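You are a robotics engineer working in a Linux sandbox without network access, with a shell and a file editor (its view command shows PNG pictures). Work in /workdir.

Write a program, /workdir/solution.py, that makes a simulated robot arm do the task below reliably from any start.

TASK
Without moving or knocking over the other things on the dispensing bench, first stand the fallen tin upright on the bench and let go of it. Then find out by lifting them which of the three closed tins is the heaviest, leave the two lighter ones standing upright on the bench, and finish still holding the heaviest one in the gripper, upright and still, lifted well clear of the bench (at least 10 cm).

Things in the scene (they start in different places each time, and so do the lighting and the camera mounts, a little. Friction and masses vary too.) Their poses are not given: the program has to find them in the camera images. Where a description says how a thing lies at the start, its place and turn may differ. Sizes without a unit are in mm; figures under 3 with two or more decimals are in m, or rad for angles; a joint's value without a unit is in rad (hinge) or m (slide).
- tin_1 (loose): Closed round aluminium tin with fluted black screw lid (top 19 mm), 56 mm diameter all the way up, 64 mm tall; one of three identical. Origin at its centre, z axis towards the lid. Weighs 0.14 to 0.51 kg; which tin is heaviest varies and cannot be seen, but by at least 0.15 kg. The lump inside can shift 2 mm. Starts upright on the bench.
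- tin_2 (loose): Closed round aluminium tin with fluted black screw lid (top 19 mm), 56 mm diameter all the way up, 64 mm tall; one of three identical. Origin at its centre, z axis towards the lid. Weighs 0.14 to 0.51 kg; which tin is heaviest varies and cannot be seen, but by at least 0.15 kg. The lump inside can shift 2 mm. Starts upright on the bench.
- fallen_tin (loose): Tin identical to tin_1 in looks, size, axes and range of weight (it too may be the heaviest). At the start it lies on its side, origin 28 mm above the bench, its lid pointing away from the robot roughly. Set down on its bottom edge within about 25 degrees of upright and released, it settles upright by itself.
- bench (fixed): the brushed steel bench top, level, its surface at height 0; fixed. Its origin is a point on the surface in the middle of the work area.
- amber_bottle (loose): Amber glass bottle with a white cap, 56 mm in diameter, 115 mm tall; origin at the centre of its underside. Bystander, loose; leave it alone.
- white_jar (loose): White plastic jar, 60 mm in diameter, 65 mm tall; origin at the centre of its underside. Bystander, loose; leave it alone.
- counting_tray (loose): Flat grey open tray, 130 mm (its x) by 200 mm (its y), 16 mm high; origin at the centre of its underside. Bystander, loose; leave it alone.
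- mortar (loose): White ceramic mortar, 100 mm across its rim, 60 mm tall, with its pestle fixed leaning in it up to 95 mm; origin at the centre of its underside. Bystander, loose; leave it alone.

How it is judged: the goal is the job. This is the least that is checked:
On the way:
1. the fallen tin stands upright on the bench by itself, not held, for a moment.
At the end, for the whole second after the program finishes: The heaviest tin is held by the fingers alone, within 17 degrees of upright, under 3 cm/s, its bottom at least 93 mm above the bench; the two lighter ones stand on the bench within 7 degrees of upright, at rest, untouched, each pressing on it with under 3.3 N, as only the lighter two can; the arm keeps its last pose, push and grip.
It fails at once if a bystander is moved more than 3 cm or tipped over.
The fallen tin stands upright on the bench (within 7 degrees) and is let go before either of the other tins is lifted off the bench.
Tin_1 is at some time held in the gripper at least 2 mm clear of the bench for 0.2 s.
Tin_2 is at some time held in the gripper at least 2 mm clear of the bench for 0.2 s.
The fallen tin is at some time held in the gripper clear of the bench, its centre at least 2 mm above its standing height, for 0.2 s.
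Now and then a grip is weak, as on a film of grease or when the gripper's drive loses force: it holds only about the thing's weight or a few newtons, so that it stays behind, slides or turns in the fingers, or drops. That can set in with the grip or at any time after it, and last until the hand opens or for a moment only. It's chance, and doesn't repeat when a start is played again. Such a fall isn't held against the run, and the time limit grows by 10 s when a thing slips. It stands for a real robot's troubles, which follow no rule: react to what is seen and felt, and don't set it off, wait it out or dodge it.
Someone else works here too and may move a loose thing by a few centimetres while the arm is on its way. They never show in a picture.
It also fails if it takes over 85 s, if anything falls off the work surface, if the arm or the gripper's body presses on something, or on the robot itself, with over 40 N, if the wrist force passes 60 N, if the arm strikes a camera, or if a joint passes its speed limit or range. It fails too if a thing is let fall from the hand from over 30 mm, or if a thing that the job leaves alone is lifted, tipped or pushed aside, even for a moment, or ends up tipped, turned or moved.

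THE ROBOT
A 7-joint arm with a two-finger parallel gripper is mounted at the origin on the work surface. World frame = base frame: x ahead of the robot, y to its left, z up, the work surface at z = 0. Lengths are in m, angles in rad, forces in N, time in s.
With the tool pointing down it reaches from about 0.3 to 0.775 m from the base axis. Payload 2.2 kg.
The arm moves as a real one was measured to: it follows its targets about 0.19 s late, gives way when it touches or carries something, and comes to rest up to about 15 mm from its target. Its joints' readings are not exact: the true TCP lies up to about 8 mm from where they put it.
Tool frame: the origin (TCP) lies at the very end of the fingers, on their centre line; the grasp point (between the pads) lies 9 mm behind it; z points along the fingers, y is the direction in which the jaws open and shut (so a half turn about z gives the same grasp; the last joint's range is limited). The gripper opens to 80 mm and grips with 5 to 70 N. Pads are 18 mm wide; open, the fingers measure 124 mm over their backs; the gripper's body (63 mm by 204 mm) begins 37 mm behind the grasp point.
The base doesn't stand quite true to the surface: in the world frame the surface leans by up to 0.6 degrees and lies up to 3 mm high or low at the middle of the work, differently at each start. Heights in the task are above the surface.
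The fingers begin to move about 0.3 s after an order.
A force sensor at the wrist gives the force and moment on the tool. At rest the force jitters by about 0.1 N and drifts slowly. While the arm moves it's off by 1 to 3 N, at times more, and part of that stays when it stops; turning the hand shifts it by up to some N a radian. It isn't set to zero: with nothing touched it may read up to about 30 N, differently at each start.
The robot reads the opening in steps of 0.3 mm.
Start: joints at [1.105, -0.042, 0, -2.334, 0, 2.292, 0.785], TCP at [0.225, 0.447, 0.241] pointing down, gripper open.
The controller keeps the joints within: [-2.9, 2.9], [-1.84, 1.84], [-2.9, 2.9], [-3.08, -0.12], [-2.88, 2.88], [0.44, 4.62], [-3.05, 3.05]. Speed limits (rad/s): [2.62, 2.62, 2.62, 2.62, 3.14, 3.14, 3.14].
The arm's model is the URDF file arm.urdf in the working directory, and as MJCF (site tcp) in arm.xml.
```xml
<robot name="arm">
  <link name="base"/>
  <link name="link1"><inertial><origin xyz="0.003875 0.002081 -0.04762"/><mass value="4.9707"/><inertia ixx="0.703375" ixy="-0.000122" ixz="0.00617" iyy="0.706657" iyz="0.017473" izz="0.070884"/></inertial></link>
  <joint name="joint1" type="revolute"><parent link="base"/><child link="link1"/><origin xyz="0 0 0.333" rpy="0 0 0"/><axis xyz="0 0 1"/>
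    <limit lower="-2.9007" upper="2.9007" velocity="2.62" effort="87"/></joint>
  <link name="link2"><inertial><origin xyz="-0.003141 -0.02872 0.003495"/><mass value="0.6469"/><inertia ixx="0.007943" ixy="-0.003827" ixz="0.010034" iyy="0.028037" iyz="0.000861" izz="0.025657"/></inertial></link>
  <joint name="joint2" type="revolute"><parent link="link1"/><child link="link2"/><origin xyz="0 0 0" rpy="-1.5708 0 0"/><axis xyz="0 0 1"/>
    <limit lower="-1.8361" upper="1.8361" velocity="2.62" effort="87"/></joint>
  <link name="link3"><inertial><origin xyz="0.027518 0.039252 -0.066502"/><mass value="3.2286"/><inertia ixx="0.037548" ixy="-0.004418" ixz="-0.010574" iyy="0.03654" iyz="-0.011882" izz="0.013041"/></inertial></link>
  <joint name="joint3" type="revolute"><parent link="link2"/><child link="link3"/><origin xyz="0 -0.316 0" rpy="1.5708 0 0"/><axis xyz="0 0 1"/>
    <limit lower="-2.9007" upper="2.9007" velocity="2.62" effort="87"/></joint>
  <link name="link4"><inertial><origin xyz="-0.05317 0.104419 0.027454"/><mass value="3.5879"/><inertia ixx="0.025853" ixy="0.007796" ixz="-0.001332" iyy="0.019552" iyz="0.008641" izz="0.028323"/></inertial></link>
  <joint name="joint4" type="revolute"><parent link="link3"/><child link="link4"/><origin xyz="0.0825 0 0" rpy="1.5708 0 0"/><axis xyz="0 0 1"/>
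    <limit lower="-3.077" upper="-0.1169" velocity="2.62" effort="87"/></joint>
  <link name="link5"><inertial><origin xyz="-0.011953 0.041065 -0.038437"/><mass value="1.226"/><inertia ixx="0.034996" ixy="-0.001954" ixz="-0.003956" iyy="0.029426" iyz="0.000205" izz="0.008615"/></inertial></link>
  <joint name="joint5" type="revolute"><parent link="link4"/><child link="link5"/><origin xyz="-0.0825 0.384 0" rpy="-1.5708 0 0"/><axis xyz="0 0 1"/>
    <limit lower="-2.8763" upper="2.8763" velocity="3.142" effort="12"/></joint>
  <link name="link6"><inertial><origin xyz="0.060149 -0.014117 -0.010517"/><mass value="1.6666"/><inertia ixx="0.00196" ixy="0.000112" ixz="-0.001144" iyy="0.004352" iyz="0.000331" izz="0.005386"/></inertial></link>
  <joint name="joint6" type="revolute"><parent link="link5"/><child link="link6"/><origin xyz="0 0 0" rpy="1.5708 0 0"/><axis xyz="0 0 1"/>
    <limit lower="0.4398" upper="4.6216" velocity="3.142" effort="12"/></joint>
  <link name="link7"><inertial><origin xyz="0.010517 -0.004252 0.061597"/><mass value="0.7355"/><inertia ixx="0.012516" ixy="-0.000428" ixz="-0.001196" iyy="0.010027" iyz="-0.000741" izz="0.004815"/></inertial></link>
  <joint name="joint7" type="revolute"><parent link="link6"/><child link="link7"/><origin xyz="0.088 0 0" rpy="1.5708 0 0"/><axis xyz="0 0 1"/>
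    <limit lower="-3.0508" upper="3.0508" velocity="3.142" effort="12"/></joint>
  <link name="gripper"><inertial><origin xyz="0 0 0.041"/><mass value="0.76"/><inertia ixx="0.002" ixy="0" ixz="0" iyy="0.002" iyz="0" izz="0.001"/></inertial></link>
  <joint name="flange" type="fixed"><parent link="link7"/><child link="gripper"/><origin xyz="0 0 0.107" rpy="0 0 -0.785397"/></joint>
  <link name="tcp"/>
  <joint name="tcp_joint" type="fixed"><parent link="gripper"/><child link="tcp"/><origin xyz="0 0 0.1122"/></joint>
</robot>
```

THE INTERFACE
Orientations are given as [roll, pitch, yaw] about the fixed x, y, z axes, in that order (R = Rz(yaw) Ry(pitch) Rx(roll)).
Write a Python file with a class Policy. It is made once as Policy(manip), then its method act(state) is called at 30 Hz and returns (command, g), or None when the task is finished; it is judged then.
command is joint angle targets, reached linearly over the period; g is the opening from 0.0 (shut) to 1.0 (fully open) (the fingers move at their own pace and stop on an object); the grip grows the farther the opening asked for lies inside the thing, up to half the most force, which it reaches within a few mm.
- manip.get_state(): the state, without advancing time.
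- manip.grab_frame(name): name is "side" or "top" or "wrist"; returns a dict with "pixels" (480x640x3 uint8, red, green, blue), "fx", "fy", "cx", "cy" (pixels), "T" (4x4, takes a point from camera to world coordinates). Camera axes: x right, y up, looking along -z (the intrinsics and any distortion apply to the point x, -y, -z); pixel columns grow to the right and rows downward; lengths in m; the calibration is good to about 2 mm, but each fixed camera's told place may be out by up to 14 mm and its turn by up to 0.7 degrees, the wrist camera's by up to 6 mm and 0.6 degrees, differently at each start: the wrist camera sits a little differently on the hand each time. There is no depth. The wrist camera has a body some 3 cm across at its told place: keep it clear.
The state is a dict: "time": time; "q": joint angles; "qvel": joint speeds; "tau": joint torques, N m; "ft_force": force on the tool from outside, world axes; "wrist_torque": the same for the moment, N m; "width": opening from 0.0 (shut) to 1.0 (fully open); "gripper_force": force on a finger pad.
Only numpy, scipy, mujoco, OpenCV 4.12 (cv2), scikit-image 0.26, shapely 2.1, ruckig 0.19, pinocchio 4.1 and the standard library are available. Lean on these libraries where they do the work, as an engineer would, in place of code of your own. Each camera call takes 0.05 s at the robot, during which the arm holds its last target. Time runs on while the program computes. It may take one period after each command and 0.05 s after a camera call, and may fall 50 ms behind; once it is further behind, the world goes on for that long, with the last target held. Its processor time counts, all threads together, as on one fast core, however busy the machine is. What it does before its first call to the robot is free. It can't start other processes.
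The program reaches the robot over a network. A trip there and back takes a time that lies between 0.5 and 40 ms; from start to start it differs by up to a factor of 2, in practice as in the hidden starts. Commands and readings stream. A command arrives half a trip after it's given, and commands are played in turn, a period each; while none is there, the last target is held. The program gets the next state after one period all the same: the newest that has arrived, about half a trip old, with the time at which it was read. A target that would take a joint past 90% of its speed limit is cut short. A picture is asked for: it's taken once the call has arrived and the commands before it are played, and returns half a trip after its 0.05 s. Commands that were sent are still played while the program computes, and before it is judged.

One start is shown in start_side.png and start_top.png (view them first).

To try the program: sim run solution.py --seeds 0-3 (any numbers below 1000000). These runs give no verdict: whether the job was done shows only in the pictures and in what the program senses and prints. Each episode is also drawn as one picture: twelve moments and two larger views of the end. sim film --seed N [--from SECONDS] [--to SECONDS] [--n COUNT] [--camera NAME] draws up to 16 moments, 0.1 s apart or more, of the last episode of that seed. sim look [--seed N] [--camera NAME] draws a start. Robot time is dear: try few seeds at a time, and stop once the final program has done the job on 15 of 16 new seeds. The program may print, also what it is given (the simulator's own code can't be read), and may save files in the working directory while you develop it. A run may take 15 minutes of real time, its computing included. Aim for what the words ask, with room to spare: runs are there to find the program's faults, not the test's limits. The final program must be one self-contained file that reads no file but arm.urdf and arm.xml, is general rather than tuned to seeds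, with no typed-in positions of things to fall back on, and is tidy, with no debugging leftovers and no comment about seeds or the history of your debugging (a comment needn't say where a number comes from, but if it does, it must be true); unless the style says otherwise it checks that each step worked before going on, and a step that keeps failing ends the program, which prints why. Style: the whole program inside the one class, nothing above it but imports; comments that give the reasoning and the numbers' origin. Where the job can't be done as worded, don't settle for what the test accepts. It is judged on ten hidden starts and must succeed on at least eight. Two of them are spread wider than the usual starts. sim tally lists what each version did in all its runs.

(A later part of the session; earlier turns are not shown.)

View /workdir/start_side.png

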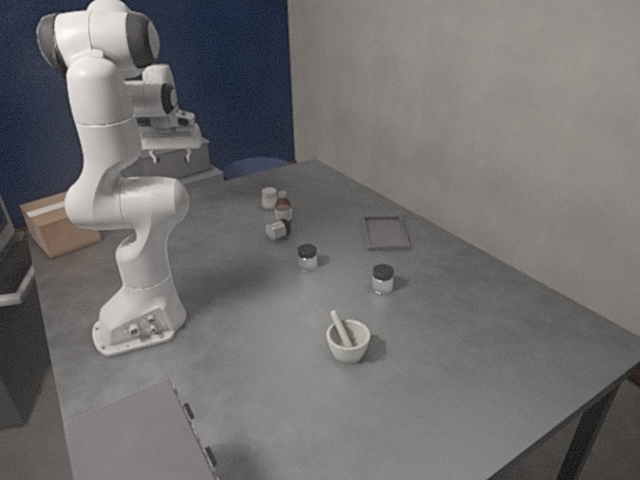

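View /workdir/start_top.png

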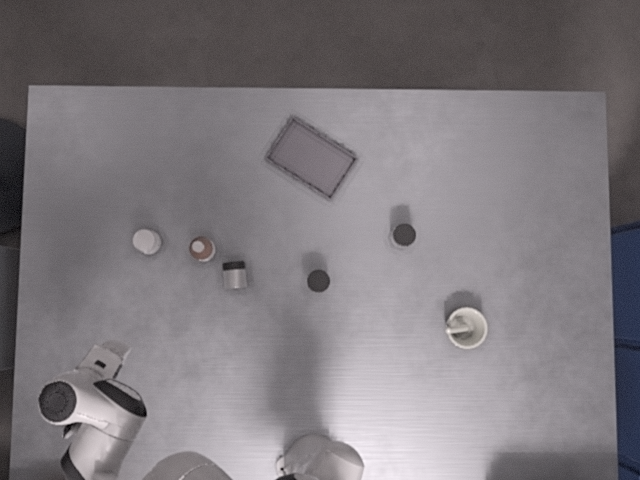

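```bash
cd /workdir && wc -l solution.py && sed -n 1,600p solution.py
```

```bash
cd /workdir && sed -n 601,1200p solution.py
```

```text
1251 solution.py
import itertools
from collections import deque
from types import SimpleNamespace

import cv2
import mujoco
import numpy as np
from scipy.interpolate import BPoly, CubicSpline
from scipy.spatial.transform import Rotation
from skimage.feature import peak_local_max


class Policy:
    """Stand the fallen tin up, weigh all three tins, and hold up the heaviest.

    The top camera gives a rough map of the bench. The wrist camera, calibrated on the
    fingertips, sharpens it before each grasp and checks how a tin sits in the hand. Every
    grasp and path is checked for clearance against that map. The job is a generator that
    yields once a control period. Lengths are in m, angles in rad, forces in N.
    """

    DT = 1 / 30
    UP = np.array([0.0, 0.0, 1.0])

    # Sizes from the task. A thing's origin is at the centre of its underside, a tin's at its centre.
    RADIUS, HALF, LID = 0.028, 0.032, 0.019
    PAD = 0.009        # the grasp point lies this far behind the TCP
    STROKE = 0.080
    # Solids that enclose each thing: (shape, half sizes, height of the centre above the origin).
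    # The pestle may lean any way, so it counts as the disc that its tip could sweep. The tray
    # gets 8 mm extra all round, as its rim shows several edges and is placed only roughly.
    SOLIDS = {
        "tin": [("cylinder", (0.028, 0.032, 0), 0.0)],
        "bottle": [("cylinder", (0.028, 0.0575, 0), 0.0575)],
        "jar": [("cylinder", (0.030, 0.0325, 0), 0.0325)],
        "mortar": [("cylinder", (0.050, 0.030, 0), 0.030), ("cylinder", (0.060, 0.014, 0), 0.082)],
        "tray": [("box", (0.073, 0.108, 0.008), 0.008)],
    }
    # Outline of a black fingertip in the tool frame (mm, jaws fully open), traced on the mean
    # of 41 wrist pictures, over which the camera's mounting error averages out.
    FINGERTIP = np.array([
        (8.7, 48.9, -18.7), (8.7, 48.9, -4.8), (8.7, 39.0, -4.9), (3.6, 39.6, -3.0),
        (0.4, 40.7, -3.0), (-2.1, 39.9, -2.0), (-6.4, 40.1, -2.0), (-9.2, 40.2, -7.0),
        (-9.3, 41.7, -9.0), (-10.4, 41.0, -11.0), (-9.7, 40.5, -18.0), (-9.9, 48.7, -18.0),
        (8.7, 47.7, -19.4)]) / 1000

    # The arm acts as springs and dampers at the joints and at the flange, with dry friction
    # and a constant torque error. Rounded from a fit to its torque readings in free motion.
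    JOINT_SPRING = np.array([40, 30, 50, 25, 35, 25, 10.0])
    JOINT_DAMPER = np.array([5, 6, 6, 5, 3.5, 2.3, 1.1])
    FLANGE_SPRING = np.array([400, 400, 400, 15, 15, 15.0])
    FLANGE_DAMPER = np.array([36, 36, 36, 2, 2, 2.0])
    FRICTION = np.array([0.5, 0.9, 0.65, 0.85, 0.76, 0.72, 0.32])
    BIAS = np.array([-0.5, -0.9, -0.3, 0.5, 0.15, 0.05, 0.0])
    TOP_SPEED = np.array([1.3, 1.3, 1.3, 1.3, 1.9, 1.9, 1.9])   # 50 to 60% of the limits
    LAG = 4            # periods from a command to its effect in the readings

    HOVER = 0.15       # TCP height for looking: 35 mm above the bottle, the tallest thing
    ROOMY = 0.025      # more clearance than this earns nothing
    TIGHT = 0.003      # less than this is refused
    SEEN = 0.45        # share of an outline that must lie on matching edges to be believed
    WEIGH_LIFT = 0.022  # clear of the bench, yet low enough for a slipping tin to land upright
    FINAL_LIFT = 0.125  # the 10 cm asked for, and room for sag
    MIN_DIP = np.radians(16)  # a hand that points down by less comes too close to the bench

    def __init__(self, manip):
        self.manip = manip
        self.build_model()
        self.state = self.ref = self.refs = self.home = None
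        self.opening = self.STROKE
        self.rub = np.zeros(7)      # direction in which each joint last moved, -1 to 1
        self.trim = np.zeros(7)     # integral torque
        self.trimming = True        # off whenever the hand may be touching something
        self.load = 0.0             # weight that the servo makes up for
        self.mount = None           # told pose of the wrist camera in the tool frame
        self.mount_error = np.zeros(3)
        self.top_error = np.zeros(3)   # what to add, roughly, to places seen by the top camera
        self.anchors = []           # the same more exactly, at some places: (place, shift)
        self.floor = 0.0            # height of the bench as the arm's joint readings see it
        self.tins, self.bystanders = [], []
        self.handled = False        # whether any tin has been gripped yet
        self.job = self.run()

    def act(self, state):
        self.state = state
        try:
            next(self.job)
        except StopIteration:
            return None
        except RuntimeError as why:
            self.say(f"giving up: {why}")
            return None
        return self.servo(), self.opening / self.STROKE

    def say(self, text):
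        print(f"{self.state['time']:5.1f} s  {text}")

    # ------------------------------------------------------------------ the job

    def run(self):
        self.home = np.array(self.state["q"], float)
        self.hold(self.home)
        self.calibrate_wrist()
        self.survey()
        yield from self.overview(self.next_tin(None))
        tin, setbacks = None, 0
        while setbacks < 10:
            tin = self.next_tin(tin)
            grasp = yield from self.reach(tin)
            if grasp is None:
                done = False
            elif self.lying(tin):
                done = yield from self.stand_up(tin, grasp)
            else:
                done = yield from self.weigh(tin, grasp)
                if done and tin is self.heaviest():
                    if (yield from self.present(tin, grasp)):
                        self.say(f"holding the heaviest, {tin.name}")
                        return
                    done = False
                yield from self.put_back(tin, grasp)
            setbacks += not done
        raise RuntimeError(f"too many failed attempts, the last with {tin.name}")

    def overview(self, tin):
        """Look straight down on the tin and its neighbours from high up, to tie the top camera's
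        map to the arm before going anywhere near them."""
        bearing = np.arctan2(tin.pos[1], tin.pos[0])
        R = self.downward(bearing) @ self.turn((0, 1, 0), np.arcsin(self.mount[0, 2]))
        eye = self.turn(self.UP, bearing) @ (min(np.hypot(*tin.pos[:2]), 0.62), 0, 0.38)
        yield from self.go_to(self.posture(eye - R @ self.mount[:3, 3], R)[0])
        self.look(tin)

    def next_tin(self, last):
        """A lying tin comes first, then the nearest one not yet weighed, then the heaviest."""
        here = self.pose(self.ref)[0] if last is None else last.pos
        near_first = sorted(self.tins, key=lambda tin: np.linalg.norm(tin.pos - here))
        waiting = [tin for tin in near_first if self.lying(tin)]
        waiting += [tin for tin in near_first if not tin.weights]
        # While no tin is clearly the heaviest, the least weighed of the two leaders goes again.
        leaders = sorted(self.tins, key=lambda tin: np.median(tin.weights or [0]))[1:]
        return waiting[0] if waiting else self.heaviest() or min(leaders, key=lambda t: len(t.weights))

    def heaviest(self):
        """The heaviest tin, or None while that is open. It leads by 1.47 N (0.15 kg) at least,
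        so a lead under half of that means a bad weighing."""
        if not all(tin.weights for tin in self.tins):
            return None
        _, second, first = sorted(self.tins, key=lambda tin: np.median(tin.weights))
        return first if np.median(first.weights) - np.median(second.weights) > 0.75 else None

    def locate(self, tin):
        """Look for the tin below the hand. If it isn't there, get out of the top camera's way, map
        the bench again and return False."""
        if self.look(tin):
            return True
        self.say(f"{tin.name} is not where expected; surveying the bench")
        yield from self.go_to(self.home)
        self.survey(empty=tin.pos)
        return False

    def hover(self, tin, grasp):
        self.opening = grasp.opening
        if not self.poised(grasp):
            yield from self.go_to(self.solve(*self.stand_off(grasp), grasp.q)[0])
        return (yield from self.locate(tin))

    def poised(self, grasp):
        """Whether the hand is so near the grasp's stand-off that the rest can be made up on the
        way down, while the fingers are still high."""
        (here, facing), (above, wanted) = self.pose(self.ref), self.stand_off(grasp)
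        return (np.linalg.norm(above - here) < 0.025 and self.angle(facing.T @ wanted) < 0.2
                and np.abs(grasp.q - self.ref).max() < 1.0)

    def reach(self, tin):
        """Bring the open fingers round the tin. Returns the grasp, or None if that failed."""
        grasp = self.plan_grasp(tin)
        for _ in range(4):
            if not (yield from self.hover(tin, grasp)):
                return None
            if not self.lying(tin) and any(self.lying(other) for other in self.tins):
                return None
            grasp = self.plan_grasp(tin)
            if self.poised(grasp):
                break
        else:
            self.say(f"{tin.name} does not stay put")
            return None
        if grasp.clearance < self.TIGHT:
            raise RuntimeError(f"no room to grasp {tin.name} without touching something else")
        trouble = yield from self.descend(tin, grasp)
        if trouble is None:
            return grasp
        self.say(f"{trouble}; looking again")
        yield from self.glide([self.stand_off(grasp)], 1.0)
        yield from self.settle()
        return None

    def descend(self, tin, grasp):
        """Go down along the fingers, looking once more on the way and on arrival, since things
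        may be moved meanwhile. Returns what went wrong, or None."""
        self.opening = grasp.opening
        free = yield from self.force(0.1)

        def approach(distances, seconds):
            stops = [(grasp.p - distance * grasp.R[:, 2], grasp.R) for distance in distances]
            # Motion alone upsets the force reading by up to about 3 N.
            arrived = yield from self.glide(stops, seconds, lambda: np.linalg.norm(self.state["ft_force"] - free) > 7)
            if not arrived:
                self.hold(self.state["q"])
            return arrived

        def follow_tin(shift):
            grasp.p = grasp.p + shift
            grasp.q = self.solve(grasp.p, grasp.R, grasp.q)[0]
            way_in = np.outer((0, -0.025, -0.055), grasp.R[:, 2])
            gap = self.clearance(grasp.q, grasp.opening, skip=tin, shifts=way_in)
            return gap > max(min(grasp.clearance - 0.004, 0.008), self.TIGHT)

        # 55 mm back, the fingertips are some 20 mm above the tin.
        if not (yield from approach((0.085, 0.055), 0.85)):
            return f"touched something above {tin.name}"
        for _ in range(3):
            yield from self.settle()
            place, axis = tin.pos, tin.R[:, 2]
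            if not (self.look(tin) and tin.R[:, 2] @ axis > 0.99 and follow_tin(tin.pos - place)):
                return f"{tin.name} or a neighbour has moved"
            if np.linalg.norm(tin.pos - place) < 0.008:
                break
            self.say(f"{tin.name} has moved; following it")
            if not (yield from approach((0.055,), 0.6)):
                return f"touched something above {tin.name}"
        else:
            return f"{tin.name} does not stay put"
        if not (yield from approach((0.035, 0.0), 0.85)):
            return f"touched something beside {tin.name}"
        yield from self.settle(precise=True)

        seen = self.between_fingers(tin, 0.012)
        if seen is None:
            return f"{tin.name} is not between the fingers"
        # Shutting the jaws centres the tin between them; the other way it is up to the arm.
        # Up to 4 mm is left be, being well inside the pads' 9 mm half width.
        along = np.cross(grasp.R[:, 1], self.UP)
        error = (seen.pos - self.from_hand(grasp.held).pos) @ along * along
        tin.pos, tin.R = seen.pos, seen.R
        if np.linalg.norm(error) > 0.004:
            if not (follow_tin(error) and (yield from approach((0.0,), 0.4))):
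                return f"can't centre the fingers on {tin.name}"
            yield from self.settle(precise=True)
        return None

    def grip(self, tin, grasp):
        """Shut the jaws, noting what the empty hand's force sensor read just before, and where
        the jaws have put the tin."""
        self.trimming, self.handled = False, True
        for attempt in range(2):
            if attempt:
                self.say(f"the grip on {tin.name} is weak; gripping again")
                yield from self.open_jaws(grasp)
            self.opening = 0.0
            grasp.tare = yield from self.force(0.3)   # the fingers take that long to start moving
            widths = deque(maxlen=6)
            for _ in range(36):
                widths.append(self.state["width"])
                if len(widths) == 6 and np.ptp(widths) < 0.01 and widths[-1] * self.STROKE < grasp.span + 0.005:
                    break
                yield
            if self.firm(grasp) or not self.gripping(grasp):
                break
        grasp.held = self.to_hand(tin)
        grasp.held.pos[1] = 0.0
        grasp.held = self.to_hand(self.between_fingers(self.from_hand(grasp.held), 0.004)
                                  or self.from_hand(grasp.held))

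    def gripping(self, grasp):
        return abs(self.state["width"] * self.STROKE - grasp.span) < 0.005

    def firm(self, grasp):
        """A sound grip presses with 35 N."""
        return self.gripping(grasp) and self.state["gripper_force"] > 20

    def lift(self, tin, grasp, height, seconds, dwell):
        """Raise the gripped tin straight up and let it hang for `dwell`. Returns its weight and how
        far it has risen, or None if the grip is lost or weak. The empty and the loaded reading are
        both taken at rest with the hand turned the same way, so the sensor's offset cancels."""
        p, R = self.pose(self.ref)
        self.load = np.median(tin.weights) if tin.weights else 3.0   # mid-range until weighed
        # The lift stops if the grip weakens, and goes on only if the grip is sound again.
        for _ in range(2):
            arrived = yield from self.glide([(p + height * self.UP, R)], seconds, lambda: not self.firm(grasp))
            yield from self.settle()
            if arrived or not self.firm(grasp):
                break
        if not self.gripping(grasp):
            return None
        weight = (grasp.tare - (yield from self.force(dwell)))[2]
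        # The picture comes last, to show that the tin hung free all through the reading.
        held = self.in_hand(grasp.held, swing=self.lying(tin))
        if held is None:
            return None
        grasp.slip += np.linalg.norm(held.pos - grasp.held.pos)
        grasp.held = held
        return (weight, self.from_hand(held).pos[2] - tin.pos[2]) if self.firm(grasp) else None
< truncated lines 306-321 >
...lid is not trusted with that."""
        if grasp.slip < 0.004:
            height = self.FINAL_LIFT - self.WEIGH_LIFT
            weight, rise = (yield from self.lift(tin, grasp, height, 1.2, 0.2)) or (0.0, 0.0)
            upright = self.from_hand(grasp.held).R[2, 2] > np.cos(np.radians(10))
            if rise > 0.11 and upright and grasp.slip < 0.005 and abs(weight - tin.weights[-1]) < 1.5:
                return True
        self.say(f"{tin.name} slipped in the grip")
        return False

    def put_back(self, tin, grasp):
        yield from self.set_down(tin, grasp, tin.pos[2] - self.HALF, 0.004)
        yield from self.let_go(grasp)
        yield from self.settle()
        yield from self.locate(tin)

    def stand_up(self, tin, grasp):
        """Pick the lying tin up, turn it lid up over a clear spot, and set it down. After a grasp
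        that allows no such turn, it is laid down in the clear instead, to be grasped afresh."""
        yield from self.grip(tin, grasp)
        _, rise = (yield from self.lift(tin, grasp, 0.05, 0.8, 0.1)) or (0.0, 0.0)
        self.trimming = True
        holding = rise > 0.025
        for _ in range(3 if holding else 0):
            holding = yield from self.travel(self.plan_set_down(tin, grasp), lambda: not self.gripping(grasp))
            if not holding:
                break
            yield from self.settle()
            # A weak grip lets the tin swing on the way; the plan then has to be made again.
            planned = grasp.held
            grasp.held = self.in_hand(planned, swing=True) or planned
            if self.angle(planned.R.T @ grasp.held.R) < np.radians(6):
                break
            self.say(f"{tin.name} turned in the grip")
        if not holding:
            self.say(f"{tin.name} slipped in the grip")

        carried = self.from_hand(grasp.held)
        yield from self.set_down(tin, grasp, self.floor, 0.012)
        yield from self.let_go(grasp)
        self.rest_on_bench(tin, carried.pos, carried.R[:, 2])
        yield from self.hover(tin, self.plan_grasp(tin))
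        self.say(f"{tin.name} {'lies on its side' if self.lying(tin) else 'stands upright'}")
        return not self.lying(tin)

    def set_down(self, tin, grasp, bench, doubt):
        """Lower the held tin quickly to `doubt` above the bench, then slowly until the bench
        carries it. Even a tin caught only by its edge is lowered like this, never dropped."""
        # Fingers that have lost the tin take half a second to meet.
        hanging = yield from self.force(0.1 if self.gripping(grasp) else 0.6)
        width = self.state["width"] * self.STROKE

        def push():
            return (self.state["ft_force"] - hanging)[2]

        def empty():
            return self.state["width"] * self.STROKE < max(width - 0.008, 0.005)

        if empty():
            return

        held = self.from_hand(grasp.held)
        upness = abs(held.R[2, 2])
        gap = held.pos[2] - self.HALF * upness - self.RADIUS * np.sqrt(max(1 - upness ** 2, 0)) - bench
        self.trimming = False
        p, R = self.pose(self.ref)
        if gap > doubt:
            yield from self.glide([(p - (gap - doubt) * self.UP, R)], 0.35 + 8 * gap,
                                  lambda: push() > 6 or empty())
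        p, R = self.pose(self.ref)
        # 3.5 N stands clear of the reading's noise in slow motion, if it lasts three periods.
        pushes = deque([0.0], maxlen=3)
        for depth in np.arange(0.001, doubt + 0.04, 0.001):   # 30 mm/s
            pushes.append(push())
            if min(pushes) > 3.5 or empty():
                break
            self.ref = self.solve(p - depth * self.UP, R, self.ref)[0]
            yield
        else:
            self.say(f"felt no bench under {tin.name}")
        # Stop pressing, so that the arm doesn't spring down when the fingers open.
        self.hold(self.state["q"])

    def open_jaws(self, grasp):
        self.opening, self.load = grasp.opening, 0.0
        for _ in range(60):
            yield
            if self.state["width"] * self.STROKE > grasp.opening - 0.003:
                return
        raise RuntimeError("the gripper does not open")

    def let_go(self, grasp):
        """Open the jaws and back away along the fingers, then up to hovering height."""
        yield from self.open_jaws(grasp)
        self.trimming = True
        p, R = self.pose(self.ref)
        if p[2] < self.HOVER:
            clear = p - 0.04 * R[:, 2] + 0.005 * self.UP
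            above = clear - 0.04 * R[:, 2] * -R[2, 2]
            above[2] = max(self.HOVER, clear[2] + 0.02)
            yield from self.glide([(clear, R), (above, R)], 1.0)

    # ------------------------------------------------------------------ planning

    def build_model(self):
        """The arm, with simple solids round its wrist and hand and for the things on the bench."""
        spec = mujoco.MjSpec.from_file("arm.xml")
        shapes = {name: getattr(mujoco.mjtGeom, "mjGEOM_" + name.upper())
                  for name in ("box", "cylinder", "capsule", "sphere", "plane")}

        def add(body, name, shape, size, **where):
            spec.body(body).add_geom(name=name, type=shapes[shape], size=size, **where)

        # Generous estimates of the housings; the task gives no sizes for them.
        add("link5", "forearm", "capsule", (0.065, 0, 0), fromto=(0, 0, -0.30, 0, 0.04, -0.06))
        add("link5", "wrist5", "capsule", (0.058, 0, 0), fromto=(0, 0, 0, 0, 0.075, 0))
        add("link6", "wrist6", "capsule", (0.056, 0, 0), fromto=(0, 0, 0, 0.088, 0, 0))
        add("link7", "wrist7", "cylinder", (0.046, 0.095, 0), pos=(0, 0, 0.012))
        # The hand as the task gives it, in the frame of the flange, 112.2 mm behind the TCP.
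        add("gripper", "palm", "box", (0.0315, 0.102, 0.033), pos=(0, 0, 0.033))
        add("gripper", "camera", "sphere", (0.022, 0, 0))
        for side in (1, -1):
            add("gripper", f"tip{side}", "box", (0.009, 0.0075, 0.010), pos=(0, side * 0.0075, 0.1022))
            add("gripper", f"finger{side}", "box", (0.011, 0.011, 0.013), pos=(0, side * 0.011, 0.0792))
        add("gripper", "held", "cylinder", self.SOLIDS["tin"][0][1])
        add("world", "bench", "plane", (1, 1, 1))
        add("world", "base", "cylinder", (0.12, 0.17, 0), pos=(0, 0, 0.17))
        for kind, solids in self.SOLIDS.items():
            for name in ([f"tin {n}" for n in (1, 2, 3)] if kind == "tin" else [kind]):
                for n, (shape, size, _) in enumerate(solids):
                    add("world", f"{name}/{n}", shape, size)
        self.model = spec.compile()
        self.data = mujoco.MjData(self.model)
        self.geom = {self.model.geom(i).name: i for i in range(self.model.ngeom)}
        self.arm_geoms = [i for name, i in self.geom.items()
                          if self.model.geom_bodyid[i] and name != "held"]
        # Well inside the joint ranges, which leaves room for the servo's offsets. Joint 6 is
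        # kept open enough that the hand and its camera can't fold into the forearm.
        self.low, self.high = (self.model.jnt_range + [0.15, -0.15]).T
        self.low[5] = 1.2
        # The elbow stays up and a little bent, far from the bench and from full stretch.
        self.high[1], self.low[2], self.high[2], self.high[3] = 1.25, -0.7, 0.7, -0.55

    def pose(self, q):
        self.data.qpos[:] = q
        mujoco.mj_kinematics(self.model, self.data)
        return self.data.site_xpos[0].copy(), self.data.site_xmat[0].reshape(3, 3).copy()

    def jacobian(self, point):
        """At a point of the hand, in the posture last given to pose()."""
        J = np.zeros((6, 7))
        mujoco.mj_comPos(self.model, self.data)
        mujoco.mj_jac(self.model, self.data, J[:3], J[3:], point, self.model.site_bodyid[0])
        return J

    def solve(self, p, R, q):
        """Inverse kinematics by damped least squares from q. Returns the joints and success."""
        q = np.array(q, float)
        for _ in range(25):
            at, facing = self.pose(q)
            error = np.concatenate([p - at, self.rotvec(R @ facing.T)])
            if np.abs(error).max() < 5e-5:
                return q, True
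            J = self.jacobian(at)
            step = J.T @ np.linalg.solve(J @ J.T + 1e-4 * np.eye(6), error)
            q = np.clip(q + step / max(1, 2 * np.abs(step).max()), self.low, self.high)
        return q, False

    def posture(self, p, R):
        """Joints for a pose, sought from the usual elbow-up posture turned towards it."""
        q = self.home.copy()
        q[:2] = np.arctan2(p[1], p[0]), 0.3
        q[3] = -2.2
        # Swing the fingers to their direction first, and see what turn about them is left.
        facing = self.pose(q)[1]
        swing = Rotation.align_vectors(R[:, 2], facing[:, 2])[0].as_matrix()
        q, _ = self.solve(p, swing @ facing, q)
        turn = self.rotvec(self.pose(q)[1].T @ R)[2]
        q[6] = (q[6] + turn + np.pi) % (2 * np.pi) - np.pi
        return self.solve(p, R, q)

    @staticmethod
    def rotvec(R):
        quat, vector = np.zeros(4), np.zeros(3)
        mujoco.mju_mat2Quat(quat, np.ravel(R))
        mujoco.mju_quat2Vel(vector, quat, 1.0)
        return vector

    def angle(self, R):
        return np.linalg.norm(self.rotvec(R))

    @staticmethod
    def turn(axis, angle):
        return cv2.Rodrigues(np.asarray(axis, float) * angle)[0]

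    @staticmethod
    def downward(yaw):
        """The tool pointing down, with the camera's side (its x) towards `yaw`."""
        c, s = np.cos(yaw), np.sin(yaw)
        return np.array([[c, s, 0], [s, -c, 0], [0, 0, -1.0]])

    def clearance(self, q, opening, skip=None, held=None, shifts=((0, 0, 0),)):
        """Least gap, up to ROOMY, between the arm (with a held tin) and the bench or any thing
        but `skip`, with the arm in posture q and moved bodily by each of the shifts."""
        p, R = self.pose(q)
        place, facing, geom = self.data.geom_xpos, self.data.geom_xmat, self.geom
        place[geom["camera"]] = p + R @ (self.mount[:3, 3] + self.mount_error)
        for side in (1, -1):
            place[[geom[f"tip{side}"], geom[f"finger{side}"]]] += side * opening / 2 * R[:, 1]
        moving, fixed = list(self.arm_geoms), [geom["bench"], geom["base"]]
        if held is not None:
            moving.append(geom["held"])
            place[geom["held"]], facing[geom["held"]] = p + R @ held.pos, (R @ held.R).ravel()
        # The bench's height is known better than the things' places, so it is given 4 mm.
        place[geom["bench"]] = (self.floor - 0.004) * self.UP
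        for thing in self.tins + self.bystanders:
            if thing is not skip:
                for n, (_, _, height) in enumerate(self.SOLIDS[thing.kind]):
                    i = geom[f"{thing.name}/{n}"]
                    place[i], facing[i] = thing.pos + height * self.UP, thing.R.ravel()
                    fixed.append(i)
        least, start, bound = self.ROOMY, place[moving], self.model.geom_rbound
        for shift in shifts:
            place[moving] = start + shift
            apart = np.linalg.norm(place[moving][:, None] - place[fixed], axis=2)
            apart[:, 0] = place[moving, 2] - place[fixed[0], 2]
            for i, j in np.argwhere(apart - bound[moving][:, None] - bound[fixed] < least):
                least = min(least, mujoco.mj_geomDistance(
                    self.model, self.data, moving[i], fixed[j], self.ROOMY, None))
        return least

    def grasp_options(self, tin):
        """Yields (cost, grasp point, tool orientation, width gripped). The cost is the clearance
        that a better-liked grasp may give up. Each grasp leaves 7 mm or more between the tin and
        the palm, which begins 37 mm behind the grasp point."""
        x, y = np.eye(3)[:2]
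        if not self.lying(tin):
            outward = np.arctan2(tin.pos[1], tin.pos[0])
            for turn, tilt in itertools.product(np.radians(np.arange(-180, 180, 15)), (0, 15, -15)):
                cost = 0.0005 * abs(turn) + 0.008 * bool(tilt)
                R = self.downward(outward + turn) @ self.turn(y, np.radians(tilt))
                yield cost, tin.pos + (0.011 if tilt else 0.007) * self.UP, R, 2 * self.RADIUS
            return
        axis = tin.R[:, 2]
        yaw = np.arctan2(axis[1], axis[0])
        # Across the tin, camera on the lid's side. The quarter turn that stands the tin up leaves
        # the hand dipping by as much as it leaned towards the lid, so a good lean is best liked.
        # The hand may also roll about the tin's axis, to lift one end of the palm over a neighbour.
        leans = ((25, 0.015, 0.0), (16, 0.011, 0.002), (8, 0.008, 0.005), (0, 0.002, 0.008),
                 (0, -0.012, 0.016), (-16, -0.011, 0.016))
        for (lean, along, cost), roll in itertools.product(leans, (0, 8, -8, 16, -16)):
            R = self.downward(yaw) @ self.turn(x, np.radians(roll)) @ self.turn(y, -np.radians(lean))
            yield cost + 0.0002 * abs(roll), tin.pos + along * axis - 0.003 * R[:, 2], R, 2 * self.RADIUS
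        # By its ends: good only for moving it into the clear.
        for side, lean in itertools.product((1, -1), (0, 15, -15, 30, -30)):
            R = self.downward(yaw + side * np.pi / 2) @ self.turn(y, np.radians(lean))
            yield 0.016 + 0.0001 * abs(lean), tin.pos - 0.006 * R[:, 2], R, 2 * self.HALF

    def plan_grasp(self, tin):
        """The reachable grasp with the best balance of clearance and cost."""
        best, merit, facing = None, -np.inf, self.pose(self.ref)[1]
        for cost, point, R, span in sorted(self.grasp_options(tin), key=lambda option: option[0]):
            if self.ROOMY - cost <= merit:
                break
            p = point + self.PAD * R[:, 2]
            q, reached = self.posture(p, R)
            if not (reached and self.solve(*self.stand_off(SimpleNamespace(p=p, R=R)), q)[1]):
                continue
            # Turning the hand takes time, and so does changing one's mind over a near tie.
            cost += 0.0015 * abs(q[6] - self.ref[6]) + 0.002 * (self.angle(facing.T @ R) > 0.1)
            if self.ROOMY - cost <= merit:
                continue
            # The way in along the fingers, and the way out straight up.
            shifts = [d * way for d in (0.025, 0.05, 0.08) for way in (-R[:, 2], self.UP)] + [0 * p]
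            for opening, extra in ((self.STROKE, 0.0), (span + 0.013, 0.004)):
                gap = self.clearance(q, opening, skip=tin, shifts=shifts)
                value = gap - cost - extra - 2 * max(0.008 - gap, 0)   # a close shave outweighs any cost
                if value > merit:
                    held = SimpleNamespace(kind="tin", pos=R.T @ (tin.pos - p), R=R.T @ tin.R)
                    merit, best = value, SimpleNamespace(
                        p=p, R=R, q=q, span=span, opening=opening, clearance=gap, held=held, slip=0.0)
```

```text
        if best is None:
            raise RuntimeError(f"{tin.name} is out of reach")
        return best

    def stand_off(self, grasp):
        """The pose at hovering height on the grasp's line of approach."""
        return grasp.p + (self.HOVER - grasp.p[2]) / grasp.R[2, 2] * grasp.R[:, 2], grasp.R

    def free_spots(self, tin, here):
        """Places in easy reach as (cost, place), best first: close by, with room for the whole hand."""
        spots = []
        for radius, bearing in itertools.product(np.arange(0.40, 0.61, 0.04), np.arange(-0.8, 0.81, 0.1)):
            spot = radius * np.array([np.cos(bearing), np.sin(bearing), 0])
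            room = min(np.linalg.norm((thing.pos - spot)[:2]) - self.footprint(thing)
                       for thing in self.tins + self.bystanders if thing is not tin)
            spots.append((np.linalg.norm((spot - here)[:2]) + 5 * max(0.14 - room, 0), spot))
        return sorted(spots, key=lambda spot: spot[0])

    def footprint(self, thing):
        return max(np.hypot(*size[:2]) if shape == "box" else size[0]
                   for shape, size, _ in self.SOLIDS[thing.kind])

    def plan_set_down(self, tin, grasp):
        """A route that takes the tin to 30 mm above a clear spot: upright if the grasp allows that."""
        held, y = grasp.held, np.array([0.0, 1.0, 0.0])
        axis = held.R[:, 2]
        # With the tin upright the hand would dip by this much. If that is too flat the tin is set
        # down on its edge; 18 degrees keeps well within the 25 from which it rights itself.
        dip = np.arctan2(-axis[2], axis[0])
        lean = max(self.MIN_DIP - dip, 0.0)
        spots = self.free_spots(tin, self.from_hand(held).pos)

        def postures(facings, height):
            choices = []
            for (cost, spot), facing in itertools.product(spots[:12], facings):
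                R = self.turn(self.UP, np.arctan2(spot[1], spot[0])) @ facing
                q, reached = self.posture(spot + (self.floor + height + 0.03) * self.UP - R @ held.pos, R)
                if reached:
                    down = -0.03 * self.UP
                    shifts = [down, 0 * down, down - 0.04 * R[:, 2], 0.06 * self.UP - 0.04 * R[:, 2]]
                    gap = self.clearance(q, grasp.opening, skip=tin, shifts=shifts)
                    # A much twisted wrist takes long to reach and to undo.
                    twist = np.abs(q - self.ref).max() + abs(q[4])
                    if gap > 0.013:
                        choices.append((cost + 0.12 * twist - 10 * gap, q))
            return [q for _, q in sorted(choices, key=lambda choice: choice[0])]

        def leaves_room(q):
            """Whether the tin, laid down from there, could be given a well-leaning grasp."""
            p, R = self.pose(q)
            laid = self.placed("tin", p + R @ held.pos, np.arctan2(*(R @ axis)[1::-1]))
            _, point, R, _ = next(self.grasp_options(laid))
            q, reached = self.posture(point + self.PAD * R[:, 2], R)
            return reached and self.clearance(q, self.STROKE, skip=tin, shifts=np.outer((0, 0.04), self.UP)) > 0.018

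        def goals():
            if abs(axis[1]) < 0.3 and lean < np.radians(18.5):
                pitch = self.turn(y, np.pi / 2 - dip - lean)
                facings = [self.downward(heading) @ pitch for heading in np.radians(np.arange(-120, 121, 30))]
                yield from postures(facings, self.HALF * np.cos(lean) + self.RADIUS * np.sin(lean))[:10]
            # On its side, with the lid more or less away from the robot.
            level = np.eye(3) if abs(axis[1]) > 0.7 else self.turn(y, -dip)
            lid = np.arctan2(*(self.downward(0) @ level @ axis)[1::-1])
            facings = [self.downward(heading - lid) @ level for heading in (0, 0.6, -0.6)]
            yield from sorted(postures(facings, self.RADIUS), key=lambda q: not leaves_room(q))[:10]

        for goal in goals():
            path = self.route(goal, grasp.span, tin, held)
            if path is not None:
                return path
        raise RuntimeError(f"no clear place to set {tin.name} down")

    # ------------------------------------------------------------------ moving

    def hold(self, q):
        """Make q the reference, at rest."""
        self.ref = np.array(q, float)
        self.refs = deque([self.ref] * (self.LAG + 1), maxlen=self.LAG + 1)

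    def servo(self):
        """The target that makes the soft arm follow the reference: the torque that it will need,
        divided by its stiffness, is added to the reference."""
        self.refs.append(self.ref)
        step = self.refs[-1] - self.refs[-2]
        speed = step / self.DT
        accel = np.clip((step - self.refs[-2] + self.refs[-3]) / self.DT ** 2, -6, 6)
        tcp, R = self.pose(self.ref)
        J = self.jacobian(tcp - 0.1122 * R[:, 2])
        stiffness = np.diag(self.JOINT_SPRING) + J.T * self.FLANGE_SPRING @ J
        damping = np.diag(self.JOINT_DAMPER) + J.T * self.FLANGE_DAMPER @ J
        inertial = np.zeros(7)
        mujoco.mj_makeM(self.model, self.data)
        mujoco.mj_mulM(self.model, self.data, inertial, accel)

        self.rub = np.clip(self.rub + step / 0.002, -1, 1)
        # The integral acts only in slow motion, where an error in LAG hardly matters.
        pace = np.abs(self.refs[-1] - self.refs[0]).max() / (self.LAG * self.DT)
        if pace > 0.25:
            self.trim *= 0.9
        elif self.trimming:
            self.trim += 2.5 * self.DT * stiffness @ (self.refs[0] - self.state["q"])
            self.trim = np.clip(self.trim, -3 * self.FRICTION, 3 * self.FRICTION)
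        torque = (inertial + damping @ speed + self.FRICTION * self.rub + self.BIAS + self.trim
                  + self.load * self.jacobian(tcp)[2])
        return self.ref + np.linalg.solve(stiffness, torque)

    def follow(self, path, seconds, interrupted=None):
        """Run along a path of joint angles with least jerk. Returns False if it was interrupted."""
        length = np.concatenate([[0], np.cumsum(np.linalg.norm(np.diff(path, axis=0), axis=1) + 1e-9)])
        curve = CubicSpline(length / length[-1], path)

        def at(u):
            return curve(u ** 3 * (10 - 15 * u + 6 * u ** 2))

        quickest = (np.abs(np.diff(at(np.linspace(0, 1, 51)), axis=0)) * 50 / self.TOP_SPEED).max()
        ticks = int(np.ceil(max(seconds, quickest) / self.DT))
        u, rate, alarms = 0.0, 1 / ticks, 0
        while u < 1 and rate > 0.05 / ticks:
            if alarms < 2:   # one reading alone may be noise
                alarms = alarms + 1 if interrupted and interrupted() else 0
            else:
                rate *= 0.55
            u = min(u + rate, 1.0)
            self.ref = at(u)
            yield
        return alarms < 2

    def glide(self, stops, seconds, interrupted=None):
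        """Move the tool in straight lines through the given poses."""
        path, (p, R) = [self.ref], self.pose(self.ref)
        for goal, facing in stops:
            turn = self.rotvec(facing @ R.T)
            for u in (0.5, 1.0):
                path.append(self.solve(p + u * (goal - p), self.turn(turn, u) @ R, path[-1])[0])
            p, R = goal, facing
        return (yield from self.follow(np.array(path), seconds, interrupted))

    def route(self, goal, opening, skip=None, held=None):
        """The lowest arch to a posture that is clear, as a path of joint angles, or None."""
        ends = [(q, *self.pose(q)) for q in (self.ref, goal)]
        enough = min([0.02] + [self.clearance(q, opening, skip, held) - 0.002 for q, _, _ in ends])
        for rise in (0.0, 0.05, 0.10, 0.16, 0.24, 0.32):
            raised = [self.solve(p + rise * self.UP, R, q)[0] for q, p, R in ends]
            path = BPoly(np.array([self.ref, *raised, goal])[:, None], [0, 1])(np.linspace(0, 1, 25))
            if all(self.clearance(q, opening, skip, held) >= enough for q in path[1:-1]):
                return path
        return None

    def travel(self, path, interrupted=None):
        """Follow a route with a peak acceleration of under 1 m/s^2."""
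        length = np.linalg.norm(np.diff([self.pose(q)[0] for q in path], axis=0), axis=1).sum()
        return (yield from self.follow(path, max(0.5, 2.6 * np.sqrt(length)), interrupted))

    def go_to(self, goal):
        """Take the empty hand to a posture, and let it come to rest."""
        path = self.route(goal, self.STROKE)
        if path is None:
            raise RuntimeError("no clear path")
        yield from self.travel(path)
        yield from self.settle()

    def settle(self, precise=False):
        """Wait, a second at most, until the arm is still and, if asked, within 1.5 mm of its place."""
        wanted = self.pose(self.ref)[0]
        places = deque(maxlen=4)
        for tick in range(30):
            yield
            places.append(self.pose(self.state["q"])[0])
            still = tick > self.LAG and np.ptp(places, axis=0).max() < 0.0006
            if still and not (precise and np.linalg.norm(places[-1] - wanted) > 0.0015):
                return

    def force(self, seconds):
        readings = []
        for _ in range(round(seconds / self.DT)):
            yield
            readings.append(self.state["ft_force"])
        return np.mean(readings, axis=0)

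    # ------------------------------------------------------------------ the map

    @staticmethod
    def lying(tin):
        return tin.R[2, 2] < 0.7

    def placed(self, kind, place, yaw=None):
        """A thing resting on the bench; a tin with a yaw lies with its lid that way."""
        R, height = self.turn(self.UP, yaw or 0.0), 0.0
        if kind == "tin" and yaw is None:
            height = self.HALF
        elif kind == "tin":
            R, height = R @ self.turn((0, 1, 0), np.pi / 2), self.RADIUS
        return SimpleNamespace(kind=kind, name=kind, R=R,
                               pos=np.array([place[0], place[1], self.floor + height]))

    def rest_on_bench(self, tin, place, axis):
        rested = self.placed("tin", place, None if axis[2] > 0.7 else np.arctan2(axis[1], axis[0]))
        tin.pos, tin.R = rested.pos, rested.R

    def to_hand(self, tin):
        p, R = self.pose(self.state["q"])
        return SimpleNamespace(kind="tin", pos=R.T @ (tin.pos - p), R=R.T @ tin.R)

    def from_hand(self, held):
        p, R = self.pose(self.state["q"])
        return SimpleNamespace(kind="tin", pos=p + R @ held.pos, R=R @ held.R)

    @staticmethod
    def grid(reach, step, axes=np.eye(3)[:2]):
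        """Offsets in a disc."""
        ticks = np.arange(-round(reach / step), round(reach / step) + 1) * step
        points = np.stack(np.meshgrid(ticks, ticks), axis=-1).reshape(-1, 2)
        return points[np.linalg.norm(points, axis=1) <= reach + 1e-9] @ axes

    def work_area(self, step, farthest):
        """Places on the bench ahead of the robot."""
        places = self.grid(farthest, step)
        return places[(places[:, 0] > 0.2) & (np.abs(places[:, 1]) < 0.62)
                      & (np.linalg.norm(places, axis=1) > 0.27)]

    def survey(self, empty=None):
        """Map the bench from the top camera. `empty` is a place known to hold no tin."""
        view = self.picture("top")
        # Brightness against the surrounding bench: below zero where it is darker.
        around = cv2.medianBlur(view.grey.astype(np.uint8), 61)
        view.tone = (cv2.GaussianBlur(view.grey, (0, 0), 1.5) + 1) / (around + 1.0) - 1
        # The most distinctive things first: what is found is ruled out for the rest.
        self.bystanders = []
        for kind in ("bottle", "mortar", "tray"):
            self.bystanders.append(max(self.bystander_sightings(view, kind), key=lambda thing: thing.score))
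        # A jar and a lying tin can pass for each other, so they compete for their places.
        sightings = self.bystander_sightings(view, "jar") + [
            tin for tin in self.tin_sightings(view)
            if empty is None or np.linalg.norm((tin.pos + self.top_error - empty)[:2]) > 0.03]
        chosen = []
        for thing in sorted(sightings, key=lambda thing: -thing.score):
            alike = [other for other in chosen if other.kind == thing.kind]
            wanted = 3 if thing.kind == "tin" else 1
            if thing.kind == "tin" and not self.handled:   # two still stand and one lies
                alike = [other for other in alike if self.lying(other) == self.lying(thing)]
                wanted = 1 if self.lying(thing) else 2
            if (len(alike) < wanted and thing.score > 0.3
                    and self.vacant(thing.pos[None], chosen + self.bystanders, 0.022)[0]):
                chosen.append(thing)
        found = [thing for thing in chosen if thing.kind == "tin"]
        if len(found) < 3:
            raise RuntimeError(f"only {len(found)} of the three tins can be seen")
        if len(chosen) < 4:
            raise RuntimeError("can't see the jar, so can't be sure of keeping clear of it")
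        self.bystanders += [thing for thing in chosen if thing.kind == "jar"]
        if not self.tins:
            self.tins = sorted(found, key=self.lying)
            for n, tin in enumerate(self.tins):
                tin.name, tin.weights = f"tin {n + 1}", []
        # Tins are told apart by place: at most one has gone far.
        order = min(itertools.permutations(found), key=lambda order: sum(
            np.sqrt(np.linalg.norm(new.pos + self.top_error - old.pos)) for old, new in zip(self.tins, order)))
        for old, new in zip(self.tins, order):
            old.pos, old.R = new.pos, new.R
        for thing in self.tins + self.bystanders:
            thing.mapped = thing.pos   # until the wrist camera has seen it
        self.apply_anchors()

    def vacant(self, places, things, room):
        """Which of the places are at least `room` outside all the things."""
        clear = np.ones(len(places), bool)
        for thing in things:
            if thing.kind == "tray":
                local = np.abs((places - thing.pos) @ thing.R)[:, :2]
                clear &= (local - (0.06, 0.095)).max(axis=1) > room   # to the inside of its rim
            else:
                clear &= np.linalg.norm((places - thing.pos)[:, :2], axis=1) > self.SOLIDS[thing.kind][0][1][0] + room
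        return clear

    def sample(self, view, image, points):
        rows, columns, seen = self.pixels(view, self.project(view, points))
        return np.where(seen, image[rows, columns], 0.0)

    def tin_sightings(self, view):
        """Every way a tin can rest, fitted and scored at each dark spot."""
        places = self.work_area(0.004, 0.85)
        places = places[self.vacant(places, self.bystanders, 0.005)] + 0.06 * self.UP
        rows, columns, seen = self.pixels(view, self.project(view, places))
        area = np.zeros_like(view.tone)
        area[rows[seen], columns[seen]] = 1
        darkness = -cv2.GaussianBlur(view.tone, (0, 0), 2) * cv2.dilate(area, np.ones((3, 3)))
        candidates = []
< truncated lines 288-349 >
...== "tin" else [0])

        seen = seek(tin, near(tin), offsets)
        if seen.score < 0.7:   # it may have fallen over or been turned
            tries = [seen, seek(tin, [None], offsets), seek(tin, np.radians(np.arange(0, 360, 15)), offsets)]
            seen = max(tries, key=lambda thing: thing.score)
        if seen.score < self.SEEN + 0.1:   # so wide a search turns up better false matches
            return False
        self.floor = seen.pos[2] - (self.RADIUS if self.lying(seen) else self.HALF)

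        sightings = [(tin, seen)]
        for thing in others + self.bystanders:
            # At a shallow angle a small error in the camera's turn makes a large one in the place.
            sight = view.eye - thing.pos
            if sight[2] > 0.6 * np.linalg.norm(sight) and self.lay(view, thing)[2].mean() > 0.6:
                found = seek(thing, near(thing), self.grid(0.048, 0.004))
                if found.score > self.SEEN:
                    sightings.append((thing, found))
        self.update_map(sightings)
        return True

    def update_map(self, sightings):
        """Take over what the wrist camera saw. The top camera's error changes only slowly across
        the bench, so a thing not yet seen is moved along with the nearest one that has been."""
        fresh = [(thing.mapped, (found.pos - thing.mapped) * (1, 1, 0))
                 for thing, found in sightings if thing.mapped is not None and thing.kind != "tray"]
        if fresh and not self.anchors:
            # The first sighting is of the tin being approached, the likeliest to have been shoved.
            self.top_error = np.median([shift for _, shift in fresh[1:] or fresh], axis=0)
        self.anchors += [(place, shift) for place, shift in fresh
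                         if np.linalg.norm(shift - self.top_error) < 0.015]
        for thing, found in sightings:
            thing.pos, thing.R, thing.mapped = found.pos, found.R, None
        self.apply_anchors()

    def apply_anchors(self):
        for thing in self.tins + self.bystanders:
            if thing.mapped is not None and self.anchors:
                _, shift = min(self.anchors, key=lambda anchor: np.linalg.norm(anchor[0] - thing.mapped))
                thing.pos = thing.mapped + shift

    def between_fingers(self, tin, spread):
        """The tin, still on the bench, as seen from the grasp pose, or None."""
        # From this close a shift towards the camera hardly shows, so the height is taken as known.
        freedom = np.diag([spread, spread, 0.0005, 0, 0, 0.02 * self.lying(tin)])
        seen = self.search(self.picture("wrist"), [tin], self.grid(spread, 0.0015), freedom)
        return seen if seen.score > self.SEEN else None

    def in_hand(self, held, swing):
        """Where the gripped tin now sits in the hand, or None. It can have slid downwards, and
        if it was not hanging straight, swung about the line between the pads."""
        view = self.picture("wrist")
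        p, R = self.pose(self.state["q"])
        jaws, pivot, expected = R[:, 1], p - self.PAD * R[:, 2], self.from_hand(held)
        freedom = np.diag([0.0005, 0.0005, 0.01, 0, 0, 0])
        slides = np.outer(np.arange(-0.03, 0.004, 0.001), self.UP)
        seen = self.search(view, [expected], slides, freedom)
        # Seen lid on, a large swing with a slide can mimic no movement at all, so a swing is sought
        # only once the tin has plainly moved. Held by its ends, it looks alike however it turns.
        moved = seen.score < 0.55 or np.linalg.norm(seen.pos - expected.pos) > 0.003
        if swing and moved and abs(held.R[1, 2]) < 0.7:
            turns = [self.turn(jaws, angle) for angle in np.radians(np.arange(-96, 97, 4))]
            guesses = [SimpleNamespace(kind="tin", pos=pivot + turn @ (expected.pos - pivot), R=turn @ expected.R)
                       for turn in turns]
            freedom = np.vstack([np.diag([0.002, 0.002, 0.003, 0, 0, 0]),
                                 0.1 * np.concatenate([np.cross(jaws, expected.pos - pivot), jaws])])
            swung = self.search(view, guesses, self.grid(0.008, 0.002, R.T[[0, 2]]), freedom)
            if swung.score > seen.score + 0.1:
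                seen = swung
        return self.to_hand(seen) if seen.score > self.SEEN else None

    def calibrate_wrist(self):
        """The wrist camera is out by as much as the open fingertips seem to be, the other way."""
        view = self.picture("wrist")
        p, R = self.pose(self.state["q"])
        self.mount = np.eye(4)
        self.mount[:3, :3], self.mount[:3, 3] = R.T @ view.R, R.T @ (view.eye - p)
        offsets = np.vstack([self.grid(0.009, 0.001, R.T[:2]) + depth * R[:, 2]
                             for depth in np.arange(-0.008, 0.0081, 0.002)])
        freedom = np.hstack([0.01 * np.eye(3), np.zeros((3, 3))])
        tips = self.search(view, [SimpleNamespace(kind="fingertips", pos=p, R=R)], offsets, freedom)
        if tips.score > 0.3:
            self.mount_error = R.T @ (p - tips.pos)
        else:
            self.say("can't make out the fingertips; using the wrist camera's told place")

    # ------------------------------------------------------------------ outlines in pictures

    def picture(self, camera):
        """A picture with its edges, fine and coarse, and a mask of what the robot doesn't hide."""
        frame = self.manip.grab_frame(camera)
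        self.state = self.manip.get_state()
        T, rgb = np.array(frame["T"]), np.asarray(frame["pixels"])
        grey = cv2.cvtColor(rgb, cv2.COLOR_RGB2GRAY).astype(np.float32)
        view = SimpleNamespace(
            camera=camera, rgb=rgb, grey=grey, eye=T[:3, 3], R=T[:3, :3], free=np.zeros(grey.shape, np.uint8),
            fx=float(frame["fx"]), fy=float(frame["fy"]), centre=complex(frame["cx"], frame["cy"]))
        view.free[2:-2, 2:-2] = 1   # whatever falls outside the picture is clipped onto its border
        # How much of an outline must show for a full score; shut fingers hide most of a tin.
        view.least_seen = 0.3 if self.opening == 0 else 0.6
        # Things look larger from the wrist, the more so the lower it is; a shrunken copy is searched.
        view.shrink = 1 if camera == "top" else 2 if view.eye[2] > 0.3 and self.mount is not None else 4
        self.find_edges(view)

        p, R = self.pose(self.state["q"])
        if camera == "top":
            for i in self.arm_geoms:
                centre = self.data.geom_xpos[i]
                radius = (min(self.model.geom_rbound[i], 0.11) + 0.03) * frame["fx"] / (view.eye[2] - centre[2])
                uv = self.project(view, centre)
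                cv2.circle(view.free, (int(uv.real), int(uv.imag)), int(radius), 0, -1)
        elif self.mount is not None:
            view.eye = view.eye + R @ self.mount_error
            # Cross-sections of a finger, with a little to spare: (half width, inside, outside, depth).
            sections = ((0.009, -0.001, 0.015, 0.0), (0.011, -0.001, 0.017, -0.02), (0.012, 0.004, 0.026, -0.038),
                        (0.012, 0.004, 0.026, -0.05))
            half = self.state["width"] * self.STROKE / 2
            for side in (1, -1):
                corners = [(x, side * (half + y), z) for w, *ys, z in sections for x in (w, -w) for y in ys]
                uv = self.project(view, p + corners @ R.T)
                hull = cv2.convexHull(np.column_stack([uv.real, uv.imag]).astype(np.int32))
                cv2.fillConvexPoly(view.free, hull, 0)
            view.free[int(self.project(view, p + R @ (0.012, 0, -0.046)).imag):] = 0   # the palm
        return view

    @staticmethod
    def find_edges(view):
        """Add to the view the brightness gradient, as complex numbers, and a fine and a coarse pair
        of edge direction maps that level off at 1. The first of a pair tells dark from light; the
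        second has the angle doubled, and doesn't."""
        def gradient(blur):
            smooth = cv2.GaussianBlur(view.grey, (0, 0), blur)
            return smooth, np.dstack([cv2.Sobel(smooth, cv2.CV_32F, *order) / 8 for order in ((1, 0), (0, 1))])

        def directions(relative, faint):
            relative = relative.view(np.complex64)[..., 0]
            size = np.abs(relative)
            scaled = relative / (size ** 2 + faint ** 2)
            return np.stack([scaled * size, scaled * relative])

        smooth, slope = gradient(1.0)
        if view.camera == "wrist":
            # From close by, shadows and reflections in the bench have soft edges. More blur takes
            # over half the slope off a sharp edge but little off a soft one, which is played down.
            kept = np.linalg.norm(gradient(3.0)[1], axis=2) / (np.linalg.norm(slope, axis=2) + 0.01)
            slope *= np.clip((0.85 - kept) / 0.3, 0.15, 1)[..., None]
        relative = slope / (smooth[..., None] + 12)
        view.slope, view.fine = slope, directions(relative, 0.02)
        if view.shrink > 1:
            small = cv2.resize(relative, None, fx=1 / view.shrink, fy=1 / view.shrink, interpolation=cv2.INTER_AREA)
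            relative = view.shrink * cv2.GaussianBlur(small, (0, 0), 1.0)
        view.coarse = directions(relative, 0.025)

    @staticmethod
    def project(view, points, offsets=None):
        """Image places as complex numbers (column + 1j * row); one row of them for each offset."""
        local = ((points - view.eye) @ view.R).T.astype(np.float32)
        if offsets is not None:
            local = local[:, None] + (offsets @ view.R).T.astype(np.float32)[..., None]
        x, y, z = local
        return view.centre + (view.fx * x - 1j * view.fy * y) / np.maximum(-z, 1e-3)

    @staticmethod
    def pixels(view, uv):
        """Rows and columns of the nearest pixels, and whether each is in the picture and not hidden."""
        height, width = view.free.shape
        rows = np.clip(uv.imag + 0.5, 0, height - 1).astype(int)
        columns = np.clip(uv.real + 0.5, 0, width - 1).astype(int)
        return rows, columns, view.free[rows, columns] > 0

    def outline(self, thing, eye):
        """Lines that a thing shows to the eye, as (points, inner point, shade), in its own frame.
        The shade is 1 if the inner point's side of the line is the darker, -1 if it is the
        lighter, and 0 if it can be either."""
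        if thing.kind == "fingertips":
            tips = [self.FINGERTIP * (1, side, 1) for side in (1, -1)]
            return [(tip, tip.mean(axis=0), 1) for tip in tips]
        if thing.kind == "tray":
            corners = [(1, 1), (-1, 1), (-1, -1), (1, -1), (1, 1)]
            return [(np.array([(0.065 * x, 0.100 * y, 0.016) for x, y in corners]), (0, 0, 0), 0)]
        eye = thing.R.T @ (eye - thing.pos)
        toward, across = np.arctan2(eye[1], eye[0]), np.hypot(eye[0], eye[1])

        def limb(radius):
            return np.arccos(radius / max(across, radius))

        def arc(radius, z, start, stop):
            a = toward + np.linspace(start, stop, 25)
            return np.column_stack([radius * np.cos(a), radius * np.sin(a), np.full(25, z)])

        def rim(radius, z, which):
            a = limb(radius)
            return arc(radius, z, *{"near": (-a, a), "far": (a, 2 * np.pi - a), "all": (0, 2 * np.pi)}[which])

        def sides(radius, low, high):
            ends = [rim(radius, z, "near")[[0, -1]] for z in (low, high)]
            return list(np.stack(ends, axis=1)) if across > radius else []

        def part(height, shade, *lines):
            return [(line, (0, 0, height), shade) for line in lines]

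        # Sizes that the task doesn't give (caps, shoulder, wall thickness) are read off pictures.
        if thing.kind == "mortar":
            return part(0.060, 0, rim(0.050, 0.060, "all"), rim(0.0445, 0.060, "all"))
        if thing.kind == "jar":
            return (part(0.065, -1, rim(0.0255, 0.065, "near"))
                    + part(0.065, 0, rim(0.0255, 0.065, "far"), *sides(0.030, 0.005, 0.04)))
        if thing.kind == "bottle":
            return (part(0.115, -1, rim(0.0135, 0.115, "far"), rim(0.0135, 0.098, "near"))
                    + part(0.075, 0, rim(0.028, 0.075, "far"), *sides(0.028, 0, 0.075)))
        r, top, seam = self.RADIUS, self.HALF, self.HALF - self.LID
        lid = [rim(r, top, "far" if eye[2] > top else "near"), rim(r, seam, "near"), *sides(r, seam, top)]
        body = [rim(r, -top, "all" if eye[2] < -top else "near"), *sides(r, -top, seam)]
        # The lid's side is glossy: it may look darker or lighter than its top.
        corner = [rim(r, top, "near")] if eye[2] > top else []
        return part((top + seam) / 2, 1, *lid) + part(0, 0, *body, *corner)

    def lay(self, view, thing, count=150, unsure=0.3):
        """Points spread along the outline's image: (points, pixels, seen, normals, signed).
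        Normals are complex, and point from dark to light where that is known (signed)."""
        lines = self.outline(thing, view.eye)
        owner = np.repeat(np.arange(len(lines)), [len(line[0]) - 1 for line in lines])
        shade = np.array([line[2] for line in lines])[owner]
        starts, ends, inner = (thing.pos + local @ thing.R.T for local in (
            np.vstack([line[0][:-1] for line in lines]), np.vstack([line[0][1:] for line in lines]),
            np.array([line[1] for line in lines])[owner]))
        a, b, middle = (self.project(view, points) for points in (starts, ends, inner))
        # Lines of unknown shade, like bare metal on steel, often don't show: they get fewer points.
        shares = (np.abs(b - a) + 1e-6) * np.where(shade, 1, unsure)
        run = np.cumsum(shares)
        marks = (np.arange(count) + 0.5) / count * run[-1]
        i = np.searchsorted(run, marks)
        points = ends[i] + ((run[i] - marks) / shares[i])[:, None] * (starts - ends)[i]
        normals = 1j * (b - a) / (np.abs(b - a) + 1e-6)
        normals *= np.where(((a - middle) * normals.conj()).real * shade < 0, -1, 1)
        uv = self.project(view, points)
        return points, uv, self.pixels(view, uv)[2], normals[i], shade[i] != 0

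    def agreement(self, view, maps, shrink, uv, normals, signed):
        """How well edges bear out the part of an outline that can be seen, up to 1."""
        rows, columns, seen = self.pixels(view, uv)
        edge = maps[np.where(signed, 0, 1), rows // shrink, columns // shrink]
        match = (edge * np.where(signed, normals, normals ** 2).conj().astype(np.complex64)).real
        return (match * seen).sum(axis=-1) / np.maximum(seen.sum(axis=-1), view.least_seen * len(signed))

    def scan(self, view, thing, offsets, count=48):
        points, _, _, normals, signed = self.lay(view, thing, count)
        uv = self.project(view, points, offsets)
        return self.agreement(view, view.coarse, view.shrink, uv, normals, signed)

    def search(self, view, guesses, offsets, freedom=None):
        """Scan each guess over the offsets, fit the best few, and return the winner with its score."""
```

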